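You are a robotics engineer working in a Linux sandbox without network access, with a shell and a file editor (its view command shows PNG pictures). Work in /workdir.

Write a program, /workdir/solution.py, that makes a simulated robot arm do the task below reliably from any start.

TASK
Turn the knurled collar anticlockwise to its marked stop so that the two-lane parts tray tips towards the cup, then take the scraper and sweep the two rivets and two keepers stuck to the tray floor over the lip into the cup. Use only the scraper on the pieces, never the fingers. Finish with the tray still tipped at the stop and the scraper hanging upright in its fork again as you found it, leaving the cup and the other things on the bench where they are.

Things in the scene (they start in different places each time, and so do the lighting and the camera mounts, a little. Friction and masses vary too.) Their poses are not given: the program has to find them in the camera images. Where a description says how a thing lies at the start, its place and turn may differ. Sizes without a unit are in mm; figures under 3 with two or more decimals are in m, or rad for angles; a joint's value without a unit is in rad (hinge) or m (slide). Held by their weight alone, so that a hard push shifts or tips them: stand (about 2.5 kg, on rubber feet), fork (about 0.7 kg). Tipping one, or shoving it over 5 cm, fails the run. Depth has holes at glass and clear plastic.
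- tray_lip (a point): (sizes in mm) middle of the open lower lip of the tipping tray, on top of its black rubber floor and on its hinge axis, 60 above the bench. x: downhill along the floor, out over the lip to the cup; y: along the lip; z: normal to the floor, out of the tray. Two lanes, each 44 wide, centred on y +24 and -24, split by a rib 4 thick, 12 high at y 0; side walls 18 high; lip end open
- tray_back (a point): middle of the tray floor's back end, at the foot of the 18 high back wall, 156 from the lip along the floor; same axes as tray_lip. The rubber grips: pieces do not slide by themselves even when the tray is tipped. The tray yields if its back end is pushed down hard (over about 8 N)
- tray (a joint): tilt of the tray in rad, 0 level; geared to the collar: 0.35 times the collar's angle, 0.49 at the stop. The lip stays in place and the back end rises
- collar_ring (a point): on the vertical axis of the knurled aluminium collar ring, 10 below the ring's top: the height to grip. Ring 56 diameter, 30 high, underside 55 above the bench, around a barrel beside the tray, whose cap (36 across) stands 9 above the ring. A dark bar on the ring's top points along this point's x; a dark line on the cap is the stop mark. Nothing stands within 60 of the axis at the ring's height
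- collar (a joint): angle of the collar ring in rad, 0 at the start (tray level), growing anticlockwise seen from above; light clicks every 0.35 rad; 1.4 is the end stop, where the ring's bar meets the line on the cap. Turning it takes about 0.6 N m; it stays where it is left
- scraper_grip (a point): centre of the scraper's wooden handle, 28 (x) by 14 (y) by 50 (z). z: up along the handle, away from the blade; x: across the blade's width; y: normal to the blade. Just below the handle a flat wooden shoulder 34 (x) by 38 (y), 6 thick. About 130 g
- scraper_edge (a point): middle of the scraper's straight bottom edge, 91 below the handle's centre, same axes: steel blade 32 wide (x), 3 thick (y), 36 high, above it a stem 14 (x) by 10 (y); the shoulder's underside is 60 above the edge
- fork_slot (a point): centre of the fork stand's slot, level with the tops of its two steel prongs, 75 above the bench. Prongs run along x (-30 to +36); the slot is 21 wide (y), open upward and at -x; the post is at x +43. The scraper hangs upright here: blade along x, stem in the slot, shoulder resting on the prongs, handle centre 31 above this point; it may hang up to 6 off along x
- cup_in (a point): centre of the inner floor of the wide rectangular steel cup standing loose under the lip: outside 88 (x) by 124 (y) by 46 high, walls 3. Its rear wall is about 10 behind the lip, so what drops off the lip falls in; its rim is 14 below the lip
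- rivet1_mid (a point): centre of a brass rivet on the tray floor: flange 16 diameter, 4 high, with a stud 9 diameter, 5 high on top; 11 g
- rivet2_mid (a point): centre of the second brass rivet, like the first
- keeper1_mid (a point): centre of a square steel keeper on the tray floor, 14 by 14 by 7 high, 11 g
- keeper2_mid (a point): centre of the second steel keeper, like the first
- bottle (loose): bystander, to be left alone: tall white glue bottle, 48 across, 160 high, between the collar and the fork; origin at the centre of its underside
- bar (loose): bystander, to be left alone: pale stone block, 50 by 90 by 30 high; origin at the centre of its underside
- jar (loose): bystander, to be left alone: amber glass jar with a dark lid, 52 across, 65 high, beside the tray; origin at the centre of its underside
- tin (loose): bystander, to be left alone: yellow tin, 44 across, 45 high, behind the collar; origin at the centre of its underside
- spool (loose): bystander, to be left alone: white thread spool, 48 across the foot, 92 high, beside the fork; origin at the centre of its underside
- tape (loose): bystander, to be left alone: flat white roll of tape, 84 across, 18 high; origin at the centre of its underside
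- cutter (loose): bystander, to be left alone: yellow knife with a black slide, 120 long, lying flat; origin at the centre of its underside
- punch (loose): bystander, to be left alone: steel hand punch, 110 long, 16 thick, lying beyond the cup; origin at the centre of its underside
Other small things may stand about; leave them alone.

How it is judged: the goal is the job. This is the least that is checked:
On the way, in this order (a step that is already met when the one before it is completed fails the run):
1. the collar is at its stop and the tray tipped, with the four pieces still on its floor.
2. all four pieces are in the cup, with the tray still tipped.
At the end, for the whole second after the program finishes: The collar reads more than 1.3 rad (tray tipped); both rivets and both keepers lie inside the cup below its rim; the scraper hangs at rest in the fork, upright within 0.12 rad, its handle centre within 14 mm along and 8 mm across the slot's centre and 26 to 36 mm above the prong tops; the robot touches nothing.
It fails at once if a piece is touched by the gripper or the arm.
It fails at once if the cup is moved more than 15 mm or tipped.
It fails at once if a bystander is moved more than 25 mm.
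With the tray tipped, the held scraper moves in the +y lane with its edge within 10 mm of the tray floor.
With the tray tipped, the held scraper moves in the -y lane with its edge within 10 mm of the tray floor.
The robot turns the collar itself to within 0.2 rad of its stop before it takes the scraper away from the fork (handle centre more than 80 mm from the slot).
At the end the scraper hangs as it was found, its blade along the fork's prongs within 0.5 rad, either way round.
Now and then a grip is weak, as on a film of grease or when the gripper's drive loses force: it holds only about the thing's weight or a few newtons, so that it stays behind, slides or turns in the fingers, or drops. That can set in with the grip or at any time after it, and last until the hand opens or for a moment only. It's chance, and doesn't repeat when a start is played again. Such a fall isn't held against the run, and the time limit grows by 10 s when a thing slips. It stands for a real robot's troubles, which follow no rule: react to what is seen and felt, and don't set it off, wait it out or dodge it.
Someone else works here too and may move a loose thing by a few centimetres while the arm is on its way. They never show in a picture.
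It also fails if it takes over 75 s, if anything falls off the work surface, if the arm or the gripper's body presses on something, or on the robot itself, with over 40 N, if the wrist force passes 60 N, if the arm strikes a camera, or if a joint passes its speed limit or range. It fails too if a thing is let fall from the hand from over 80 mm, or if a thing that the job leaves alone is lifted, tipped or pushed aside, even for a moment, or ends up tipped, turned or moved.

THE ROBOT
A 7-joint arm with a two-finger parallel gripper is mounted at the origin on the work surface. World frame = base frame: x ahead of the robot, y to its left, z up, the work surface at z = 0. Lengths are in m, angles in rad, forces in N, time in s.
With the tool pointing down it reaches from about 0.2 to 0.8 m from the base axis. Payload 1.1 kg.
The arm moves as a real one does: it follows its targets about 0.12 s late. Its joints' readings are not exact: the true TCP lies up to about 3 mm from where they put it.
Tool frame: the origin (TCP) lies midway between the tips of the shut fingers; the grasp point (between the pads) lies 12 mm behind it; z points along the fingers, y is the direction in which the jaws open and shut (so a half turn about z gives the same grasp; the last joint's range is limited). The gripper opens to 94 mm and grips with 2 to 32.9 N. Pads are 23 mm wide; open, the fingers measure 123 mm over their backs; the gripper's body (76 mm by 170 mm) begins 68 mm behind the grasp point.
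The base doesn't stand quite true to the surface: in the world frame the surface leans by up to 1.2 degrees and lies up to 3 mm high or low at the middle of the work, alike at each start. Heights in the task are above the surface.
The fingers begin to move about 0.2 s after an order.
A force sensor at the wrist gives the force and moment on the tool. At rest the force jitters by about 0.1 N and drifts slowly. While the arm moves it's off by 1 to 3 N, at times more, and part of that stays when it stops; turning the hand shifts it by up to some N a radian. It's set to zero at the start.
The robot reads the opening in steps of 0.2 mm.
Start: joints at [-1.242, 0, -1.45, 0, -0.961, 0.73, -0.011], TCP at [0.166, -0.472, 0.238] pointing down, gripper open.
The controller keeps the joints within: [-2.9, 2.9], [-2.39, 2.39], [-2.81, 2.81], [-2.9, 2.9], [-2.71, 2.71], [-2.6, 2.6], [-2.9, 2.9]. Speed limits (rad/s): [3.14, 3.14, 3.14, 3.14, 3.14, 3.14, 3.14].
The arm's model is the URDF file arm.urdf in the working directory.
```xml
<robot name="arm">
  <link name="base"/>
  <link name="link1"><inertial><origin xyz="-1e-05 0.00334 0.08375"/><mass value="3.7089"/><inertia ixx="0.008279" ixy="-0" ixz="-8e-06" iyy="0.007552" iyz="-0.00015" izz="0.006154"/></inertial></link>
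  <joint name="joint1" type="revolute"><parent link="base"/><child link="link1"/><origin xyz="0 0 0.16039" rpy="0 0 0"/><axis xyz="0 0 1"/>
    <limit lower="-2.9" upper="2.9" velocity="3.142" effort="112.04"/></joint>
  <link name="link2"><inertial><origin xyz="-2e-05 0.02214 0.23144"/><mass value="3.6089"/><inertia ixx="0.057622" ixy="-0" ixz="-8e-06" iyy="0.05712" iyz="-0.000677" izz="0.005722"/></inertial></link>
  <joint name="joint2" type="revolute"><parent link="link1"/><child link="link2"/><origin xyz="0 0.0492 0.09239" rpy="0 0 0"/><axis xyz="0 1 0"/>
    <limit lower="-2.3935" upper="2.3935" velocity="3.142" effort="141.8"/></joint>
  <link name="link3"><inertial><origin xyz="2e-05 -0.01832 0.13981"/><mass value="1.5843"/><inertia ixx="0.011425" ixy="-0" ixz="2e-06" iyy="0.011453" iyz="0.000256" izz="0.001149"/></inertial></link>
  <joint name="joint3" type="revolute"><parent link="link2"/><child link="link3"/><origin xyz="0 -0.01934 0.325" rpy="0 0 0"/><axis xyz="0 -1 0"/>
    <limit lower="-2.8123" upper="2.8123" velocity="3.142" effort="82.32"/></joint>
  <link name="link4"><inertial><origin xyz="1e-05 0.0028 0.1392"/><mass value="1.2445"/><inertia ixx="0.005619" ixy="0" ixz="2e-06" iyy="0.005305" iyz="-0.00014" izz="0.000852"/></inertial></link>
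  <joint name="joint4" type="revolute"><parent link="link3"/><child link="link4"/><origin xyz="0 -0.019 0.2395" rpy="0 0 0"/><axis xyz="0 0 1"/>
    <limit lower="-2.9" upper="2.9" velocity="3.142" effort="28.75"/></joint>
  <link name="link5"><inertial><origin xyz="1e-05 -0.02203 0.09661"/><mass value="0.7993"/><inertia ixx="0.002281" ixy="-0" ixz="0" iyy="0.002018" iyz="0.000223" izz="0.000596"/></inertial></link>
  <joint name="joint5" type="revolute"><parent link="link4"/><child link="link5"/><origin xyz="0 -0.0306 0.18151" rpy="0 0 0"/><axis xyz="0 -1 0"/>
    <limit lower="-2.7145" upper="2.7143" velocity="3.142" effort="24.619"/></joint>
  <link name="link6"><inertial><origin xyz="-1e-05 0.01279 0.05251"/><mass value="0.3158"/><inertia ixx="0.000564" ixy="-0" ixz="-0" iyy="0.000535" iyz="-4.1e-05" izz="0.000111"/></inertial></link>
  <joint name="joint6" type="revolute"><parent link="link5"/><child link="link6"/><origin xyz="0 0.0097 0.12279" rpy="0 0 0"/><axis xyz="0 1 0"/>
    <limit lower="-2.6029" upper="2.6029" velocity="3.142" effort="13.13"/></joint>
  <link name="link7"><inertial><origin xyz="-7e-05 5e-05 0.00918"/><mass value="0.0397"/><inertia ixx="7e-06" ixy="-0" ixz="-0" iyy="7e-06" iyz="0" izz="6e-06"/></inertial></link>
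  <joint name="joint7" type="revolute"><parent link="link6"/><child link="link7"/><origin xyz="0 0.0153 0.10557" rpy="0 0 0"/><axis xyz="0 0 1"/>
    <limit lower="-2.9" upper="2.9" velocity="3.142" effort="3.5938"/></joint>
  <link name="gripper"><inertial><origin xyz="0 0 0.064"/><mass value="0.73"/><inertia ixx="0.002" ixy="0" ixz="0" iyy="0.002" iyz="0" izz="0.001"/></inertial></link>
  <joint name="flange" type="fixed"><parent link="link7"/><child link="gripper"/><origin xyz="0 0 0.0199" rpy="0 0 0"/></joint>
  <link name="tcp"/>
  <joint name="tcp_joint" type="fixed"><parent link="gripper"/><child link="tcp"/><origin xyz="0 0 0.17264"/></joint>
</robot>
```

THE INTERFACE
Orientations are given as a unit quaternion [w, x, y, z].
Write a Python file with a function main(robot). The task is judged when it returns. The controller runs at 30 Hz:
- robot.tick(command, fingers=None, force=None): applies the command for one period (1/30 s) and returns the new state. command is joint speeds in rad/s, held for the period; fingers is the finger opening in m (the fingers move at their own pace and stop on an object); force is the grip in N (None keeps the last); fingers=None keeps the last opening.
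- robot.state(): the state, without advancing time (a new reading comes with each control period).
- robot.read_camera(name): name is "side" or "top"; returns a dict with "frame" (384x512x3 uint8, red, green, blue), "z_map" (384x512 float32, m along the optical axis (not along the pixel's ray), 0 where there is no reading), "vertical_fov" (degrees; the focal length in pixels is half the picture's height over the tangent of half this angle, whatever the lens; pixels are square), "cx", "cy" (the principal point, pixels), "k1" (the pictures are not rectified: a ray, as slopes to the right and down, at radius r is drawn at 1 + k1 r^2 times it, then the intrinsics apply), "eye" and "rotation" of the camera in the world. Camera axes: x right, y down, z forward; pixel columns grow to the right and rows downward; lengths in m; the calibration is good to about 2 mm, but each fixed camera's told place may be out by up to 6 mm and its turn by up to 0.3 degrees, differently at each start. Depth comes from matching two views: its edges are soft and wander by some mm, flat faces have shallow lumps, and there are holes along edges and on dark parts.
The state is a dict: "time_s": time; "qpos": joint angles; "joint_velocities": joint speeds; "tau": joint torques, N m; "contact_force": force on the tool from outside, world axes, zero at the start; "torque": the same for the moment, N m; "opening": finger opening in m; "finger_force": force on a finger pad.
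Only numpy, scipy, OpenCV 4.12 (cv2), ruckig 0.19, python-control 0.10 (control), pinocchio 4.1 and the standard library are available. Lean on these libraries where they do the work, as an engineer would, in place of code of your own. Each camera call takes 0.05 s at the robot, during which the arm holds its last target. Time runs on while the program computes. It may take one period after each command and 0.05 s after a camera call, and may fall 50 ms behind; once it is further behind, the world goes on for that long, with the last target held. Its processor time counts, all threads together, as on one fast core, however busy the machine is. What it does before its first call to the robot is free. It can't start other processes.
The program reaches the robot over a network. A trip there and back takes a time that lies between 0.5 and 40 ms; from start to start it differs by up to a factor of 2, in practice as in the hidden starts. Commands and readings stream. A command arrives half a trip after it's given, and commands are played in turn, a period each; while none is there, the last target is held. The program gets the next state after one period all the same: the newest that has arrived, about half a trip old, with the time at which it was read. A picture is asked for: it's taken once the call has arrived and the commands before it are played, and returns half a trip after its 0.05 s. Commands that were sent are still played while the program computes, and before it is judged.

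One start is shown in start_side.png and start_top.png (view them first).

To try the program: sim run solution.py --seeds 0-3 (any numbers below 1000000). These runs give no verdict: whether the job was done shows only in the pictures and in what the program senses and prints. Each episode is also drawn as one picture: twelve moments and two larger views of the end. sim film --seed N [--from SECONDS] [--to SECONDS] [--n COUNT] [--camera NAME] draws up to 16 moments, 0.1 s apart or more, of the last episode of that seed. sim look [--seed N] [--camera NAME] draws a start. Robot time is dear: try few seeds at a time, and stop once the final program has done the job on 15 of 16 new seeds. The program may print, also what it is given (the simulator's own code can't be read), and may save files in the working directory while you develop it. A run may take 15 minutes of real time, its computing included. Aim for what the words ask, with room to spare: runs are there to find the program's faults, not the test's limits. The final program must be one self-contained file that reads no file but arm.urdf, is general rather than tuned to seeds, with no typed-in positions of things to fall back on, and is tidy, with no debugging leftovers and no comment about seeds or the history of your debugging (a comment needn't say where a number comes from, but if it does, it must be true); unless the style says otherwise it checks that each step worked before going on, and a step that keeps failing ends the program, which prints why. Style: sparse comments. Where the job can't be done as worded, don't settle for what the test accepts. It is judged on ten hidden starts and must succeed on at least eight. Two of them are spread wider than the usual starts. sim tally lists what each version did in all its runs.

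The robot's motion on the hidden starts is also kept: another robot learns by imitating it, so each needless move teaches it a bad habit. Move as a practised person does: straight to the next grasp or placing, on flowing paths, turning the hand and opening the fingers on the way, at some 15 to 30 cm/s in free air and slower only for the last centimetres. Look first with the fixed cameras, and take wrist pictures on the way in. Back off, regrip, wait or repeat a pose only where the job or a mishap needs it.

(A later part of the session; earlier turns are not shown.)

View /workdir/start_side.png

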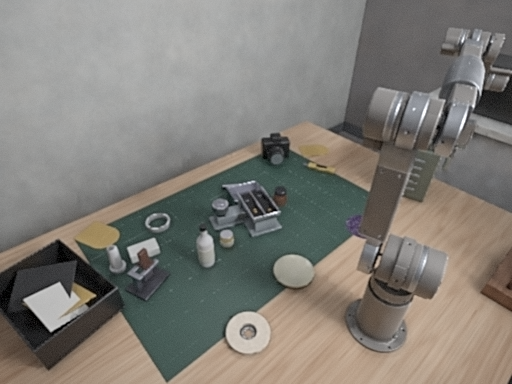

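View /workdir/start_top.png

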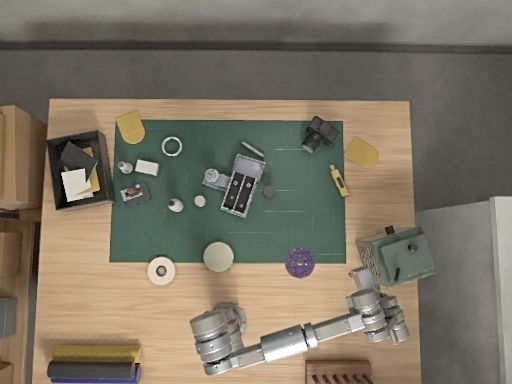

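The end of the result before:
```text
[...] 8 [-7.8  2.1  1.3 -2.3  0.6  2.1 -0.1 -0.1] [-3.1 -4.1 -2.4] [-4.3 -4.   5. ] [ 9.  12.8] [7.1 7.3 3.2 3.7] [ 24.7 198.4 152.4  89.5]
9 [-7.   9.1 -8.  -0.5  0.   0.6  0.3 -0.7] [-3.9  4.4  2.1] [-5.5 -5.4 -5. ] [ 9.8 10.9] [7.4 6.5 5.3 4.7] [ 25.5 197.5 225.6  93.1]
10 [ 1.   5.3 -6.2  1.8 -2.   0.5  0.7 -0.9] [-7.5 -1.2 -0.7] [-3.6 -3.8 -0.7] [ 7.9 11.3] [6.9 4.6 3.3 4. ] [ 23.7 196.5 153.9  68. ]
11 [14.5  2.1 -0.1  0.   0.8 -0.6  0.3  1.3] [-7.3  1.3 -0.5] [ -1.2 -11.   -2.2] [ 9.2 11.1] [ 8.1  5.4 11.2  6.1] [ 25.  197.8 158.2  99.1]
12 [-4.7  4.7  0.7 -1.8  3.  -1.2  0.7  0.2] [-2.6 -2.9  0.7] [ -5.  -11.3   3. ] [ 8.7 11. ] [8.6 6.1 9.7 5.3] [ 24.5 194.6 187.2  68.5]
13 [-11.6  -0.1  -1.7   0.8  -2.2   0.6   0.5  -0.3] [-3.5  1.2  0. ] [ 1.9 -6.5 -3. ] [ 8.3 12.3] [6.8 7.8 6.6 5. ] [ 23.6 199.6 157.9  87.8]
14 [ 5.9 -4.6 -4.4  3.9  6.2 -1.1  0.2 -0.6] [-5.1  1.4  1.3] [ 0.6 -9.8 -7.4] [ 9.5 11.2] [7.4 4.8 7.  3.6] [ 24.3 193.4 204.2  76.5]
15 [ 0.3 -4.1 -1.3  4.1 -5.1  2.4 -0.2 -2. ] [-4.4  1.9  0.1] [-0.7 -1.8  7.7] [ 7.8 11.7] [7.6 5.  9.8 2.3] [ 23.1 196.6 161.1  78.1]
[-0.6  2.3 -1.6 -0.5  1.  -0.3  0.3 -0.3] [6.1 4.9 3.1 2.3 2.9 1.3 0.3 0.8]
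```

```bash
cd /workdir; cat > armx.py <<'E'


class Arm:
    """Moves the hand in the bench frame. A pose is x, y, z, yaw, pitch, roll of a frame at the
    grasp point, with z towards the wrist and x along the jaws' travel."""
    TCP_TO_HAND = np.array([[0, 1, 0, 0], [1, 0, 0, 0], [0, 0, -1, -12 * MM], [0, 0, 0, 1.0]])
    TURN_RATE = 1.5

    def __init__(self, robot, model, bench):
        self.robot, self.model, self.data, self.bench = robot, model, model.createData(), bench
        self.tcp = model.getFrameId("tcp")
        self.state = robot.state()
        self.q = np.array(self.state["qpos"])
        self.posture = self.q.copy()
        self.pose = self.pose_at(self.q)
        self.opening = self.grip = None

    def pose_at(self, q):
        pin.framesForwardKinematics(self.model, self.data, q)
        T = np.linalg.solve(self.bench, self.data.oMf[self.tcp].homogeneous @ self.TCP_TO_HAND)
        return np.r_[T[:3, 3], pin.rpy.matrixToRpy(T[:3, :3])[::-1]]

    def actual(self):
        pose = self.pose_at(np.array(self.state["qpos"]))
        pose[3] = self.pose[3] + wrap(pose[3] - self.pose[3])
        return pose

    @property
    def force(self):
        return self.state["contact_force"] @ self.bench[:3, :3]

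    def solve(self, pose, q):
        goal = pin.SE3(self.bench @ frame(pose[:3], *pose[3:]) @ np.linalg.inv(self.TCP_TO_HAND))
        relax = 0.03 * np.array([0, 0, 0, -q[3], 0, self.posture[5] - q[5], 0])
        for _ in range(3):
            J = pin.computeFrameJacobian(self.model, self.data, q, self.tcp, pin.LOCAL)
            error = pin.log6(pin.updateFramePlacement(self.model, self.data, self.tcp).actInv(goal)).vector
            q = q + relax + J.T @ np.linalg.solve(J @ J.T + 1e-5 * np.eye(6), error - J @ relax)
            relax = 0 * relax
        return q

    def tick(self, pose=None):
        speed = np.zeros(7)
        if pose is not None:
            q = self.solve(pose, self.q).clip(self.model.lowerPositionLimit + 0.02, self.model.upperPositionLimit - 0.02)
            speed = (q - self.q) / DT
            speed /= max(1, abs(speed).max() / 2.5)
            self.pose = np.array(pose)
        self.q = self.q + speed * DT
        self.state = self.robot.tick(speed, self.opening, self.grip)

    def wait(self, seconds):
        for _ in range(round(seconds / DT)):
            self.tick()

    def path(self, legs, ease=0.4):
        """Poses, one a period, through the legs (pose, speed), with the corners rounded."""
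        poses, times = [self.pose], [0.0]
        for pose, speed in legs:
            step = pose - poses[-1]
            times.append(times[-1] + max(np.linalg.norm(step[:3]) / speed, abs(step[3:]).max() / self.TURN_RATE, 1e-3))
            poses.append(pose)
        window = np.hanning(round(ease / DT) + 2)[1:-1]
        t = DT * np.arange(2 - len(window), np.ceil(times[-1] / DT) + len(window))
        return np.array([np.convolve(np.interp(t, times, axis), window / window.sum(), "valid")
                         for axis in np.transpose(poses)]).T

    def move(self, *legs, ease=0.4):
        for pose in self.path(legs, ease):
            self.tick(pose)
E
cat > logx.py <<'E'
import pickle,time,numpy as np
class Log:
    def __init__(s,r): s.r=r; s.ticks=[]; s.shots=[]; s.notes=[]
    def state(s): return s.r.state()
    def tick(s,c,f=None,g=None):
        st=s.r.tick(c,f,g); s.ticks.append((np.array(c),f,g,st)); return st
    def read_camera(s,n):
        c=s.r.read_camera(n); s.shots.append((n,len(s.ticks),c)); return c
    def save(s,**k):
        fn='data/log_%d.pkl'%time.time_ns(); pickle.dump(dict(ticks=s.ticks,shots=s.shots,**k),open(fn,'wb')); print('LOG',fn)
E
cat > run.sh <<'E'
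#!/bin/bash
# usage: run.sh prog seeds
sim run $1 --seeds $2 > last.txt 2>&1
awk '/^seed/{s=$2; sub(":","",s)} /LOG/{print "mv",$2,"data/L" s ".pkl"}' last.txt | sh
grep -v LOG last.txt
E
chmod +x run.sh
cat > e1.py <<'E'

def main(robot):
    np.set_printoptions(precision=4,suppress=True,linewidth=200)
    model=pin.buildModelFromUrdf('arm.urdf')
    robot=Log(robot)
    top,side=Camera(robot,'top'),Camera(robot,'side')
    hm=HeightMap(top); p,e=hm.match(stand_shape((0,0,0)),72)
    st=np.array([MM,MM,.01]); a,c1=fit(top,stand_shape,p,st,2); b,c2=fit(side,stand_shape,a,st,5)
    f,e2=hm.match(fork_shape((0,0,0,0)),36,np.linalg.norm(hm.xy-apply(ground(p),(-.05,.04,0))[:2],axis=-1)>.15)
    st=np.array([MM,MM,.025,MM]); fa,c3=fit(top,fork_shape,[*f,0],st,2); g=fa.copy(); g[:2]+=b[:2]-a[:2]; fb,c4=fit(side,fork_shape,g,st,3)
    arm=Arm(robot,model,bench_frame((top.plane+side.plane)/2))
    print(arm.pose,robot.state()['time_s'],a,b)
    rec=[]; tk=arm.tick
    def tick(p=None):
        tk(p); rec.append(np.r_[arm.state['time_s'],arm.pose,arm.actual(),arm.force,arm.state['torque'],arm.state['opening'],arm.state['finger_force']])
    arm.tick=tick
    c=apply(ground((a+b)/2),COLLAR_AT); y0=arm.pose[3]+wrap(-1.2-arm.pose[3],np.pi)
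    P=lambda xyz,yaw:np.r_[xyz,yaw,0,0]
    arm.opening=.085; arm.grip=4
    arm.move((P(c+.12*Z,y0),.28),(P(c+.04*Z,y0),.2),(P(c,y0),.08))
    arm.wait(.3); side.shoot(); top.shoot()
    f0=arm.force; arm.opening=.045
    arm.wait(1.0)
    print(arm.state['opening'],arm.force-f0)
    def adm(dy,k):
        p=arm.pose.copy(); f=(arm.force-f0)[:2]; n=np.linalg.norm(f)
        p[:2]+=np.clip(f*max(0,1-1/max(n,1e-6))*k,-.02,.02)*DT; p[3]+=dy*DT; arm.tick(p)
    for i in range(40): adm(0,.002)
    arm.grip=32
    for i in range(15): adm(0,.0004)
    while arm.pose[3]<y0+1.55:
        adm(.6 if arm.pose[3]<y0+1.25 else .2,.0004)
        if abs(arm.state['torque'][2])>1.15: break
    arm.wait(.4); cc=arm.pose[:3].copy(); print('centre',(cc-c)*1e3,arm.pose[3]-y0)
    arm.opening=.085; arm.wait(.7); side.shoot(); top.shoot()
    h=(apply(ground(fa),(fa[3],0,.106))+apply(ground(fb),(fb[3],0,.106)))/2+cc-c
    y1=arm.pose[3]+wrap((fa[2]+fb[2])/2+np.pi/2-arm.pose[3],np.pi)
    arm.move((P(cc+.13*Z,arm.pose[3]),.25),(P(h+.1*Z,y1),.28),(P(h+.05*Z,y1),.15))
    arm.opening=.04; arm.wait(.7); side.shoot(); top.shoot()
    arm.move((P(h,y1),.08)); arm.wait(.3); side.shoot()
    arm.opening=0; arm.wait(.8); side.shoot()
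    arm.move((P(h+.17*Z,y1),.15)); arm.wait(.5); side.shoot(); top.shoot()
    arm.move((P(h+.01*Z,y1),.15),(P(h,y1),.03)); arm.wait(.3); arm.opening=.04; arm.wait(.6)
    robot.save(rec=np.array(rec),a=a,b=b,fa=fa,fb=fb)
E
cat core.py armx.py logx.py e1.py > exp.py; ./run.sh exp.py 3-4; ls pics
cat > pl.py <<'E'
import pickle,sys,numpy as np
import matplotlib; matplotlib.use('Agg'); import matplotlib.pyplot as plt
d=pickle.load(open(f'data/L{sys.argv[1]}.pkl','rb')); r=d['rec']
if len(sys.argv)>2: r=r[(r[:,0]>float(sys.argv[2]))&(r[:,0]<float(sys.argv[3]))]
t=r[:,0]
fig,ax=plt.subplots(6,1,figsize=(20,15),sharex=True)
ax[0].plot(t,r[:,1:4]-r[0,1:4]); ax[0].plot(t,r[:,7:10]-r[0,1:4],':'); ax[1].plot(t,(r[:,7:10]-r[:,1:4])*1e3); ax[1].set_ylim(-4,4)
ax[2].plot(t,r[:,4:7]); ax[2].plot(t,r[:,10:13],':'); ax[3].plot(t,r[:,13:16],'.-'); ax[4].plot(t,r[:,16:19],'.-'); ax[5].plot(t,r[:,19]*1e3,t,r[:,20])
for a in ax:a.grid()
plt.tight_layout(); plt.savefig('a.png',dpi=90)
E
python pl.py 3
```

View /workdir/a.png

```text
seed 3: stopped at 3.94 s: the force at the wrist passed 60 N (3.94 s, 0.47 s of it while the program computed)
  peaks (forces smoothed over 0.04 s; joint_speed as a share of its limit): {'wrist_N': 130.43, 'joint_speed': 0.82}
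  printed:
    [ 0.1667 -0.4707  0.2462  0.3388  0.0027  0.001 ] 0.7083 [ 0.5842 -0.1736  0.0568] [ 0.5827 -0.1645  0.0571]
seed 4: stopped at 4.02 s: the force at the wrist passed 60 N (4.02 s, 0.47 s of it while the program computed)
  peaks (forces smoothed over 0.04 s; joint_speed as a share of its limit): {'wrist_N': 70.74, 'joint_speed': 0.81}
  printed:
    [ 0.1661 -0.4693  0.2583  0.3388  0.0025 -0.0051] 0.7083 [ 0.6083 -0.1005 -0.3291] [ 0.6122 -0.0965 -0.3155]
seed 3 drawn, picture: /workdir/pics/film_19_3.png
seed 4 drawn, picture: /workdir/pics/film_19_4.png
2 run
film_19_3.png
film_19_4.png
look_1.png
part_0_3.png
Traceback (most recent call last):
  File "/workdir/pl.py", line 3, in <module>
    d=pickle.load(open(f'data/L{sys.argv[1]}.pkl','rb')); r=d['rec']
                  ~~~~^^^^^^^^^^^^^^^^^^^^^^^^^^^^^^^^^
FileNotFoundError: [Errno 2] No such file or directory: 'data/L3.pkl'
```

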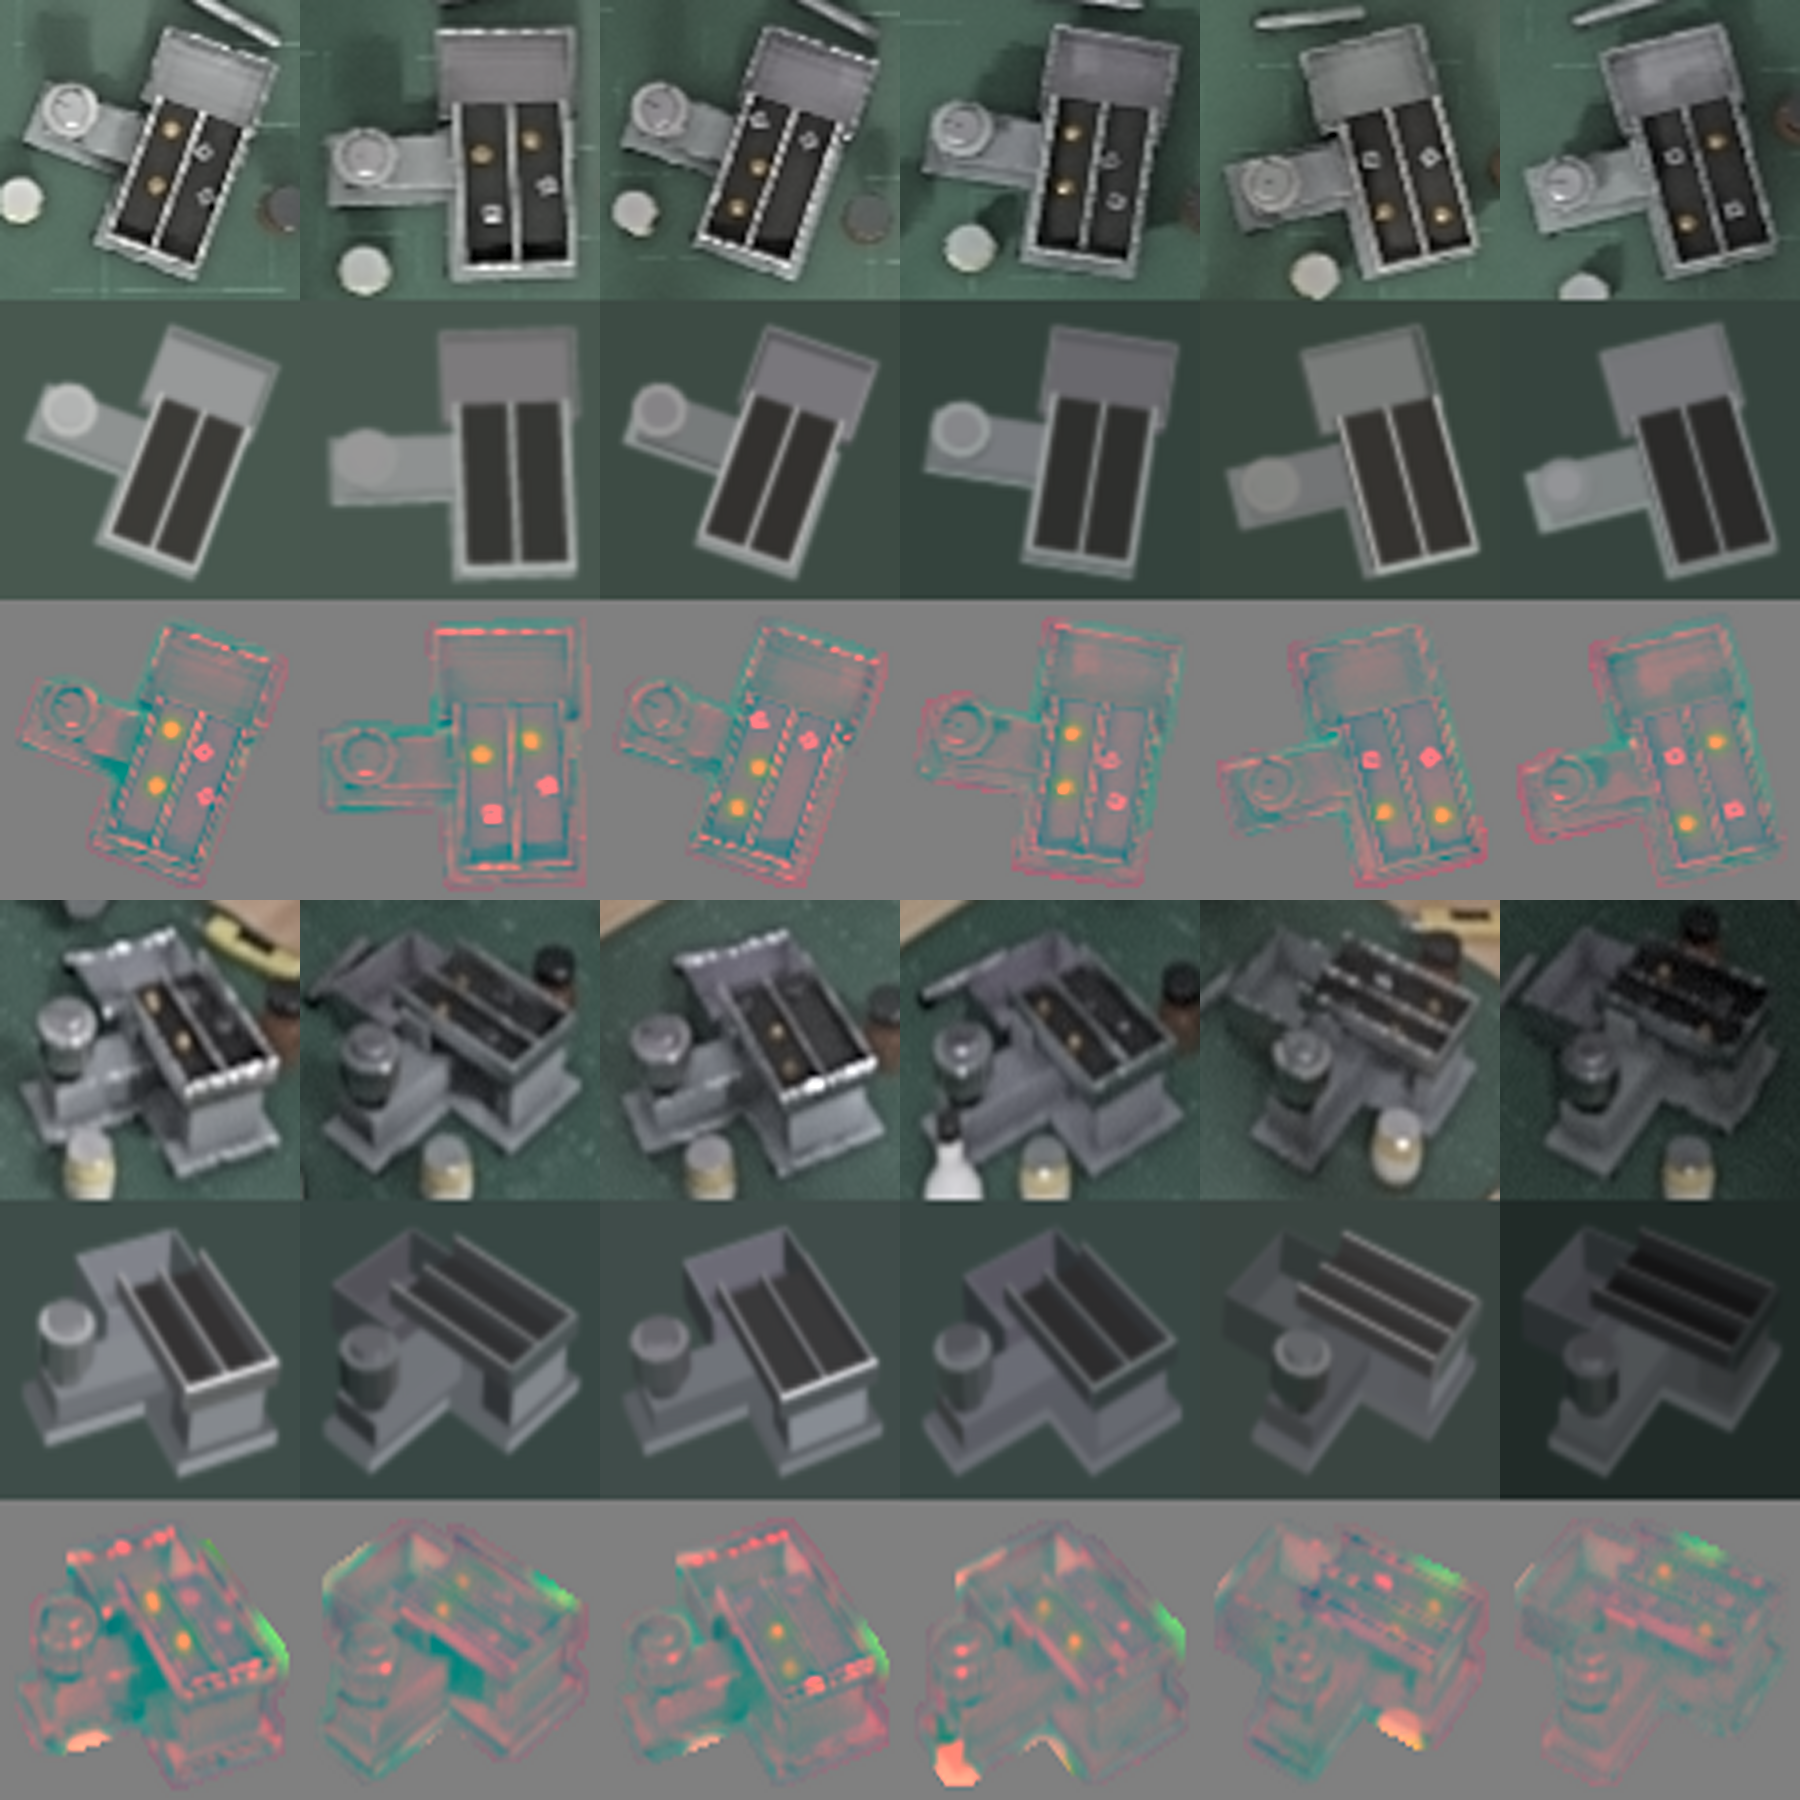

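View /workdir/pics/film_19_3.png

```bash
cd /workdir; cat core.py armx.py > ca.py; cat > t.py <<'E'
from ca import *
np.set_printoptions(precision=3,suppress=True,linewidth=200)
class R:
    q=np.array([-1.242, 0, -1.45, 0, -0.961, 0.73, -0.011])
    def state(s): return dict(qpos=s.q)
    def tick(s,v,a,b): s.q=s.q+v*DT; s.L.append(np.r_[s.q,abs(v).max()]); return s.state()
r=R(); r.L=[]; a=Arm(r,pin.buildModelFromUrdf('arm.urdf'),np.eye(4))
a.move((np.array([.53,-.04,.195,-1.2,0,0]),.28),(np.array([.53,-.04,.075,-1.2,0,0]),.1))
print(np.array(r.L)[::5],a.actual(),a.pose)
E
python t.py
```

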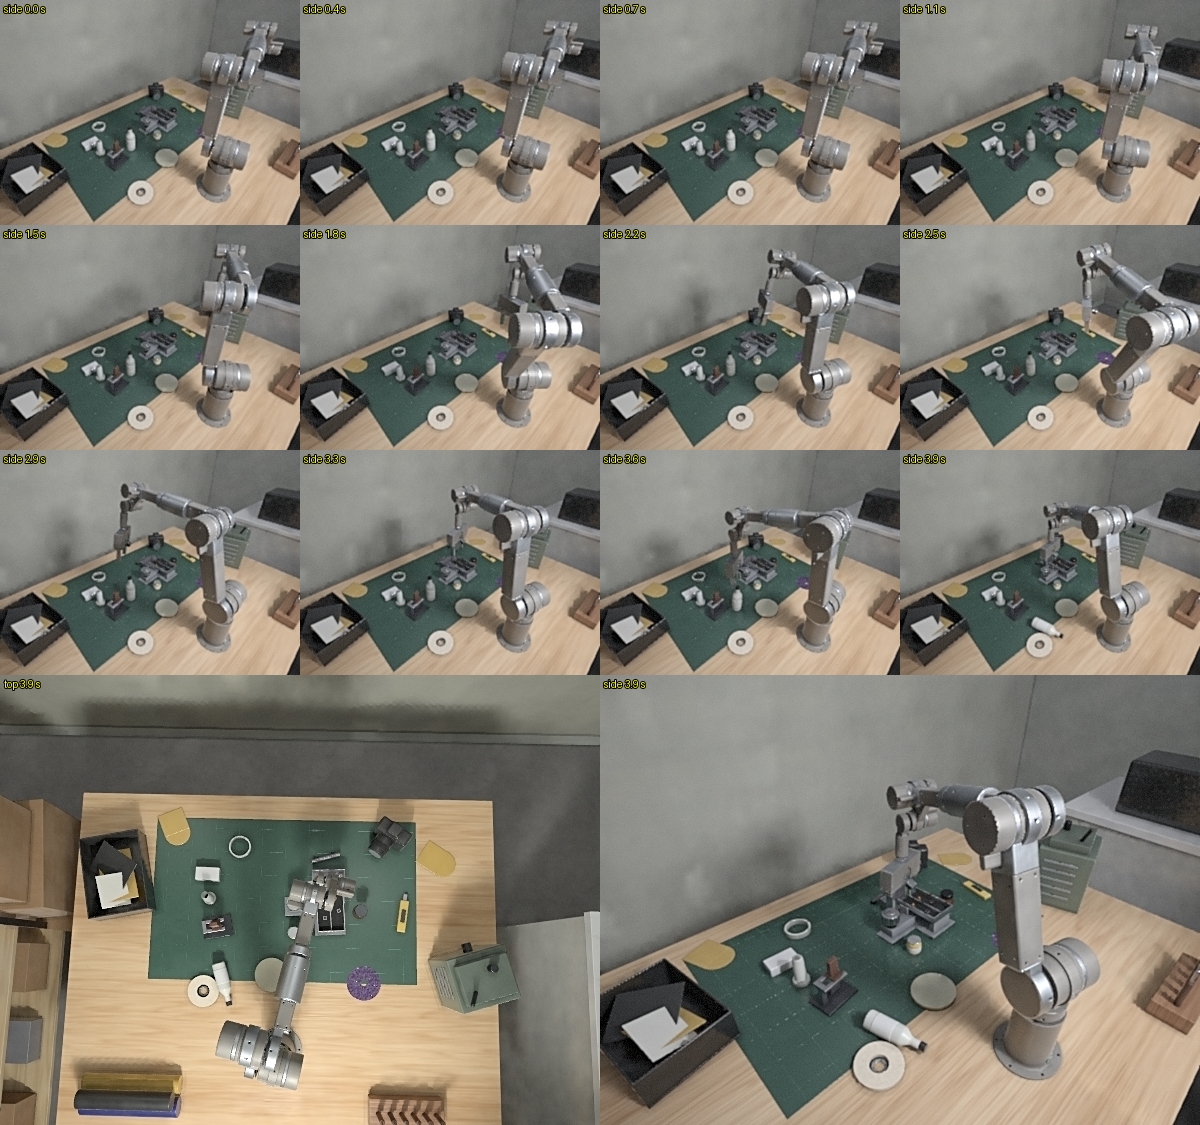

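```text
[[-1.242 -0.    -1.45  -0.    -0.961  0.73  -0.01   0.033]
 [-1.144 -0.06  -1.516 -0.    -0.981  0.704  0.23   2.5  ]
 [-0.965 -0.06  -1.534 -0.    -0.977  0.69   0.647  2.5  ]
 [-0.811  0.078 -1.415 -0.    -0.922  0.727  1.063  2.5  ]
 [-0.72   0.37  -1.081 -0.    -0.793  0.897  1.461  2.5  ]
 [-0.689  0.433 -1.163 -0.    -0.451  1.065  1.819  2.5  ]
 [-0.624  0.601 -1.016  0.006 -0.182  1.264  2.001  2.5  ]
 [-0.614  0.308 -1.145  0.051  0.012  1.165  2.027  2.5  ]
 [-0.602  0.1   -1.218 -0.017  0.099  0.867  2.079  2.5  ]
 [-0.758 -0.112 -1.303 -0.097  0.084  0.681  2.142  2.5  ]
 [-0.712 -0.216 -1.236 -0.163  0.054  0.524  2.235  2.5  ]
 [-0.492 -0.071 -0.819 -0.36  -0.062  0.472  2.305  2.5  ]
 [-0.389 -0.088 -0.472 -0.583 -0.089  0.507  2.275  2.5  ]
 [-0.159  0.107 -0.094 -0.744  0.064  0.67   2.281  2.5  ]
 [-0.025  0.13  -0.042 -0.724 -0.028  0.633  2.119  2.5  ]
 [ 0.036  0.127 -0.025 -0.637  0.084  0.552  1.987  2.5  ]
 [ 0.307  0.119 -0.015 -0.79   0.013  0.384  1.895  2.5  ]
 [ 0.519  0.097 -0.025 -0.931 -0.001  0.236  1.708  2.5  ]
 [ 0.582  0.126 -0.004 -0.841  0.009  0.314  1.534  2.5  ]
 [ 0.745  0.304  0.064 -0.914 -0.039  0.278  1.389  2.5  ]
 [ 0.601  0.219 -0.059 -1.031  0.027  0.402  1.452  2.5  ]
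 [ 0.707  0.254 -0.048 -1.035  0.056  0.321  1.359  2.5  ]] [ 0.307  0.219  1.341 -3.797 -0.224 -2.776] [ 0.53  -0.04   0.075 -1.2    0.     0.   ]
```

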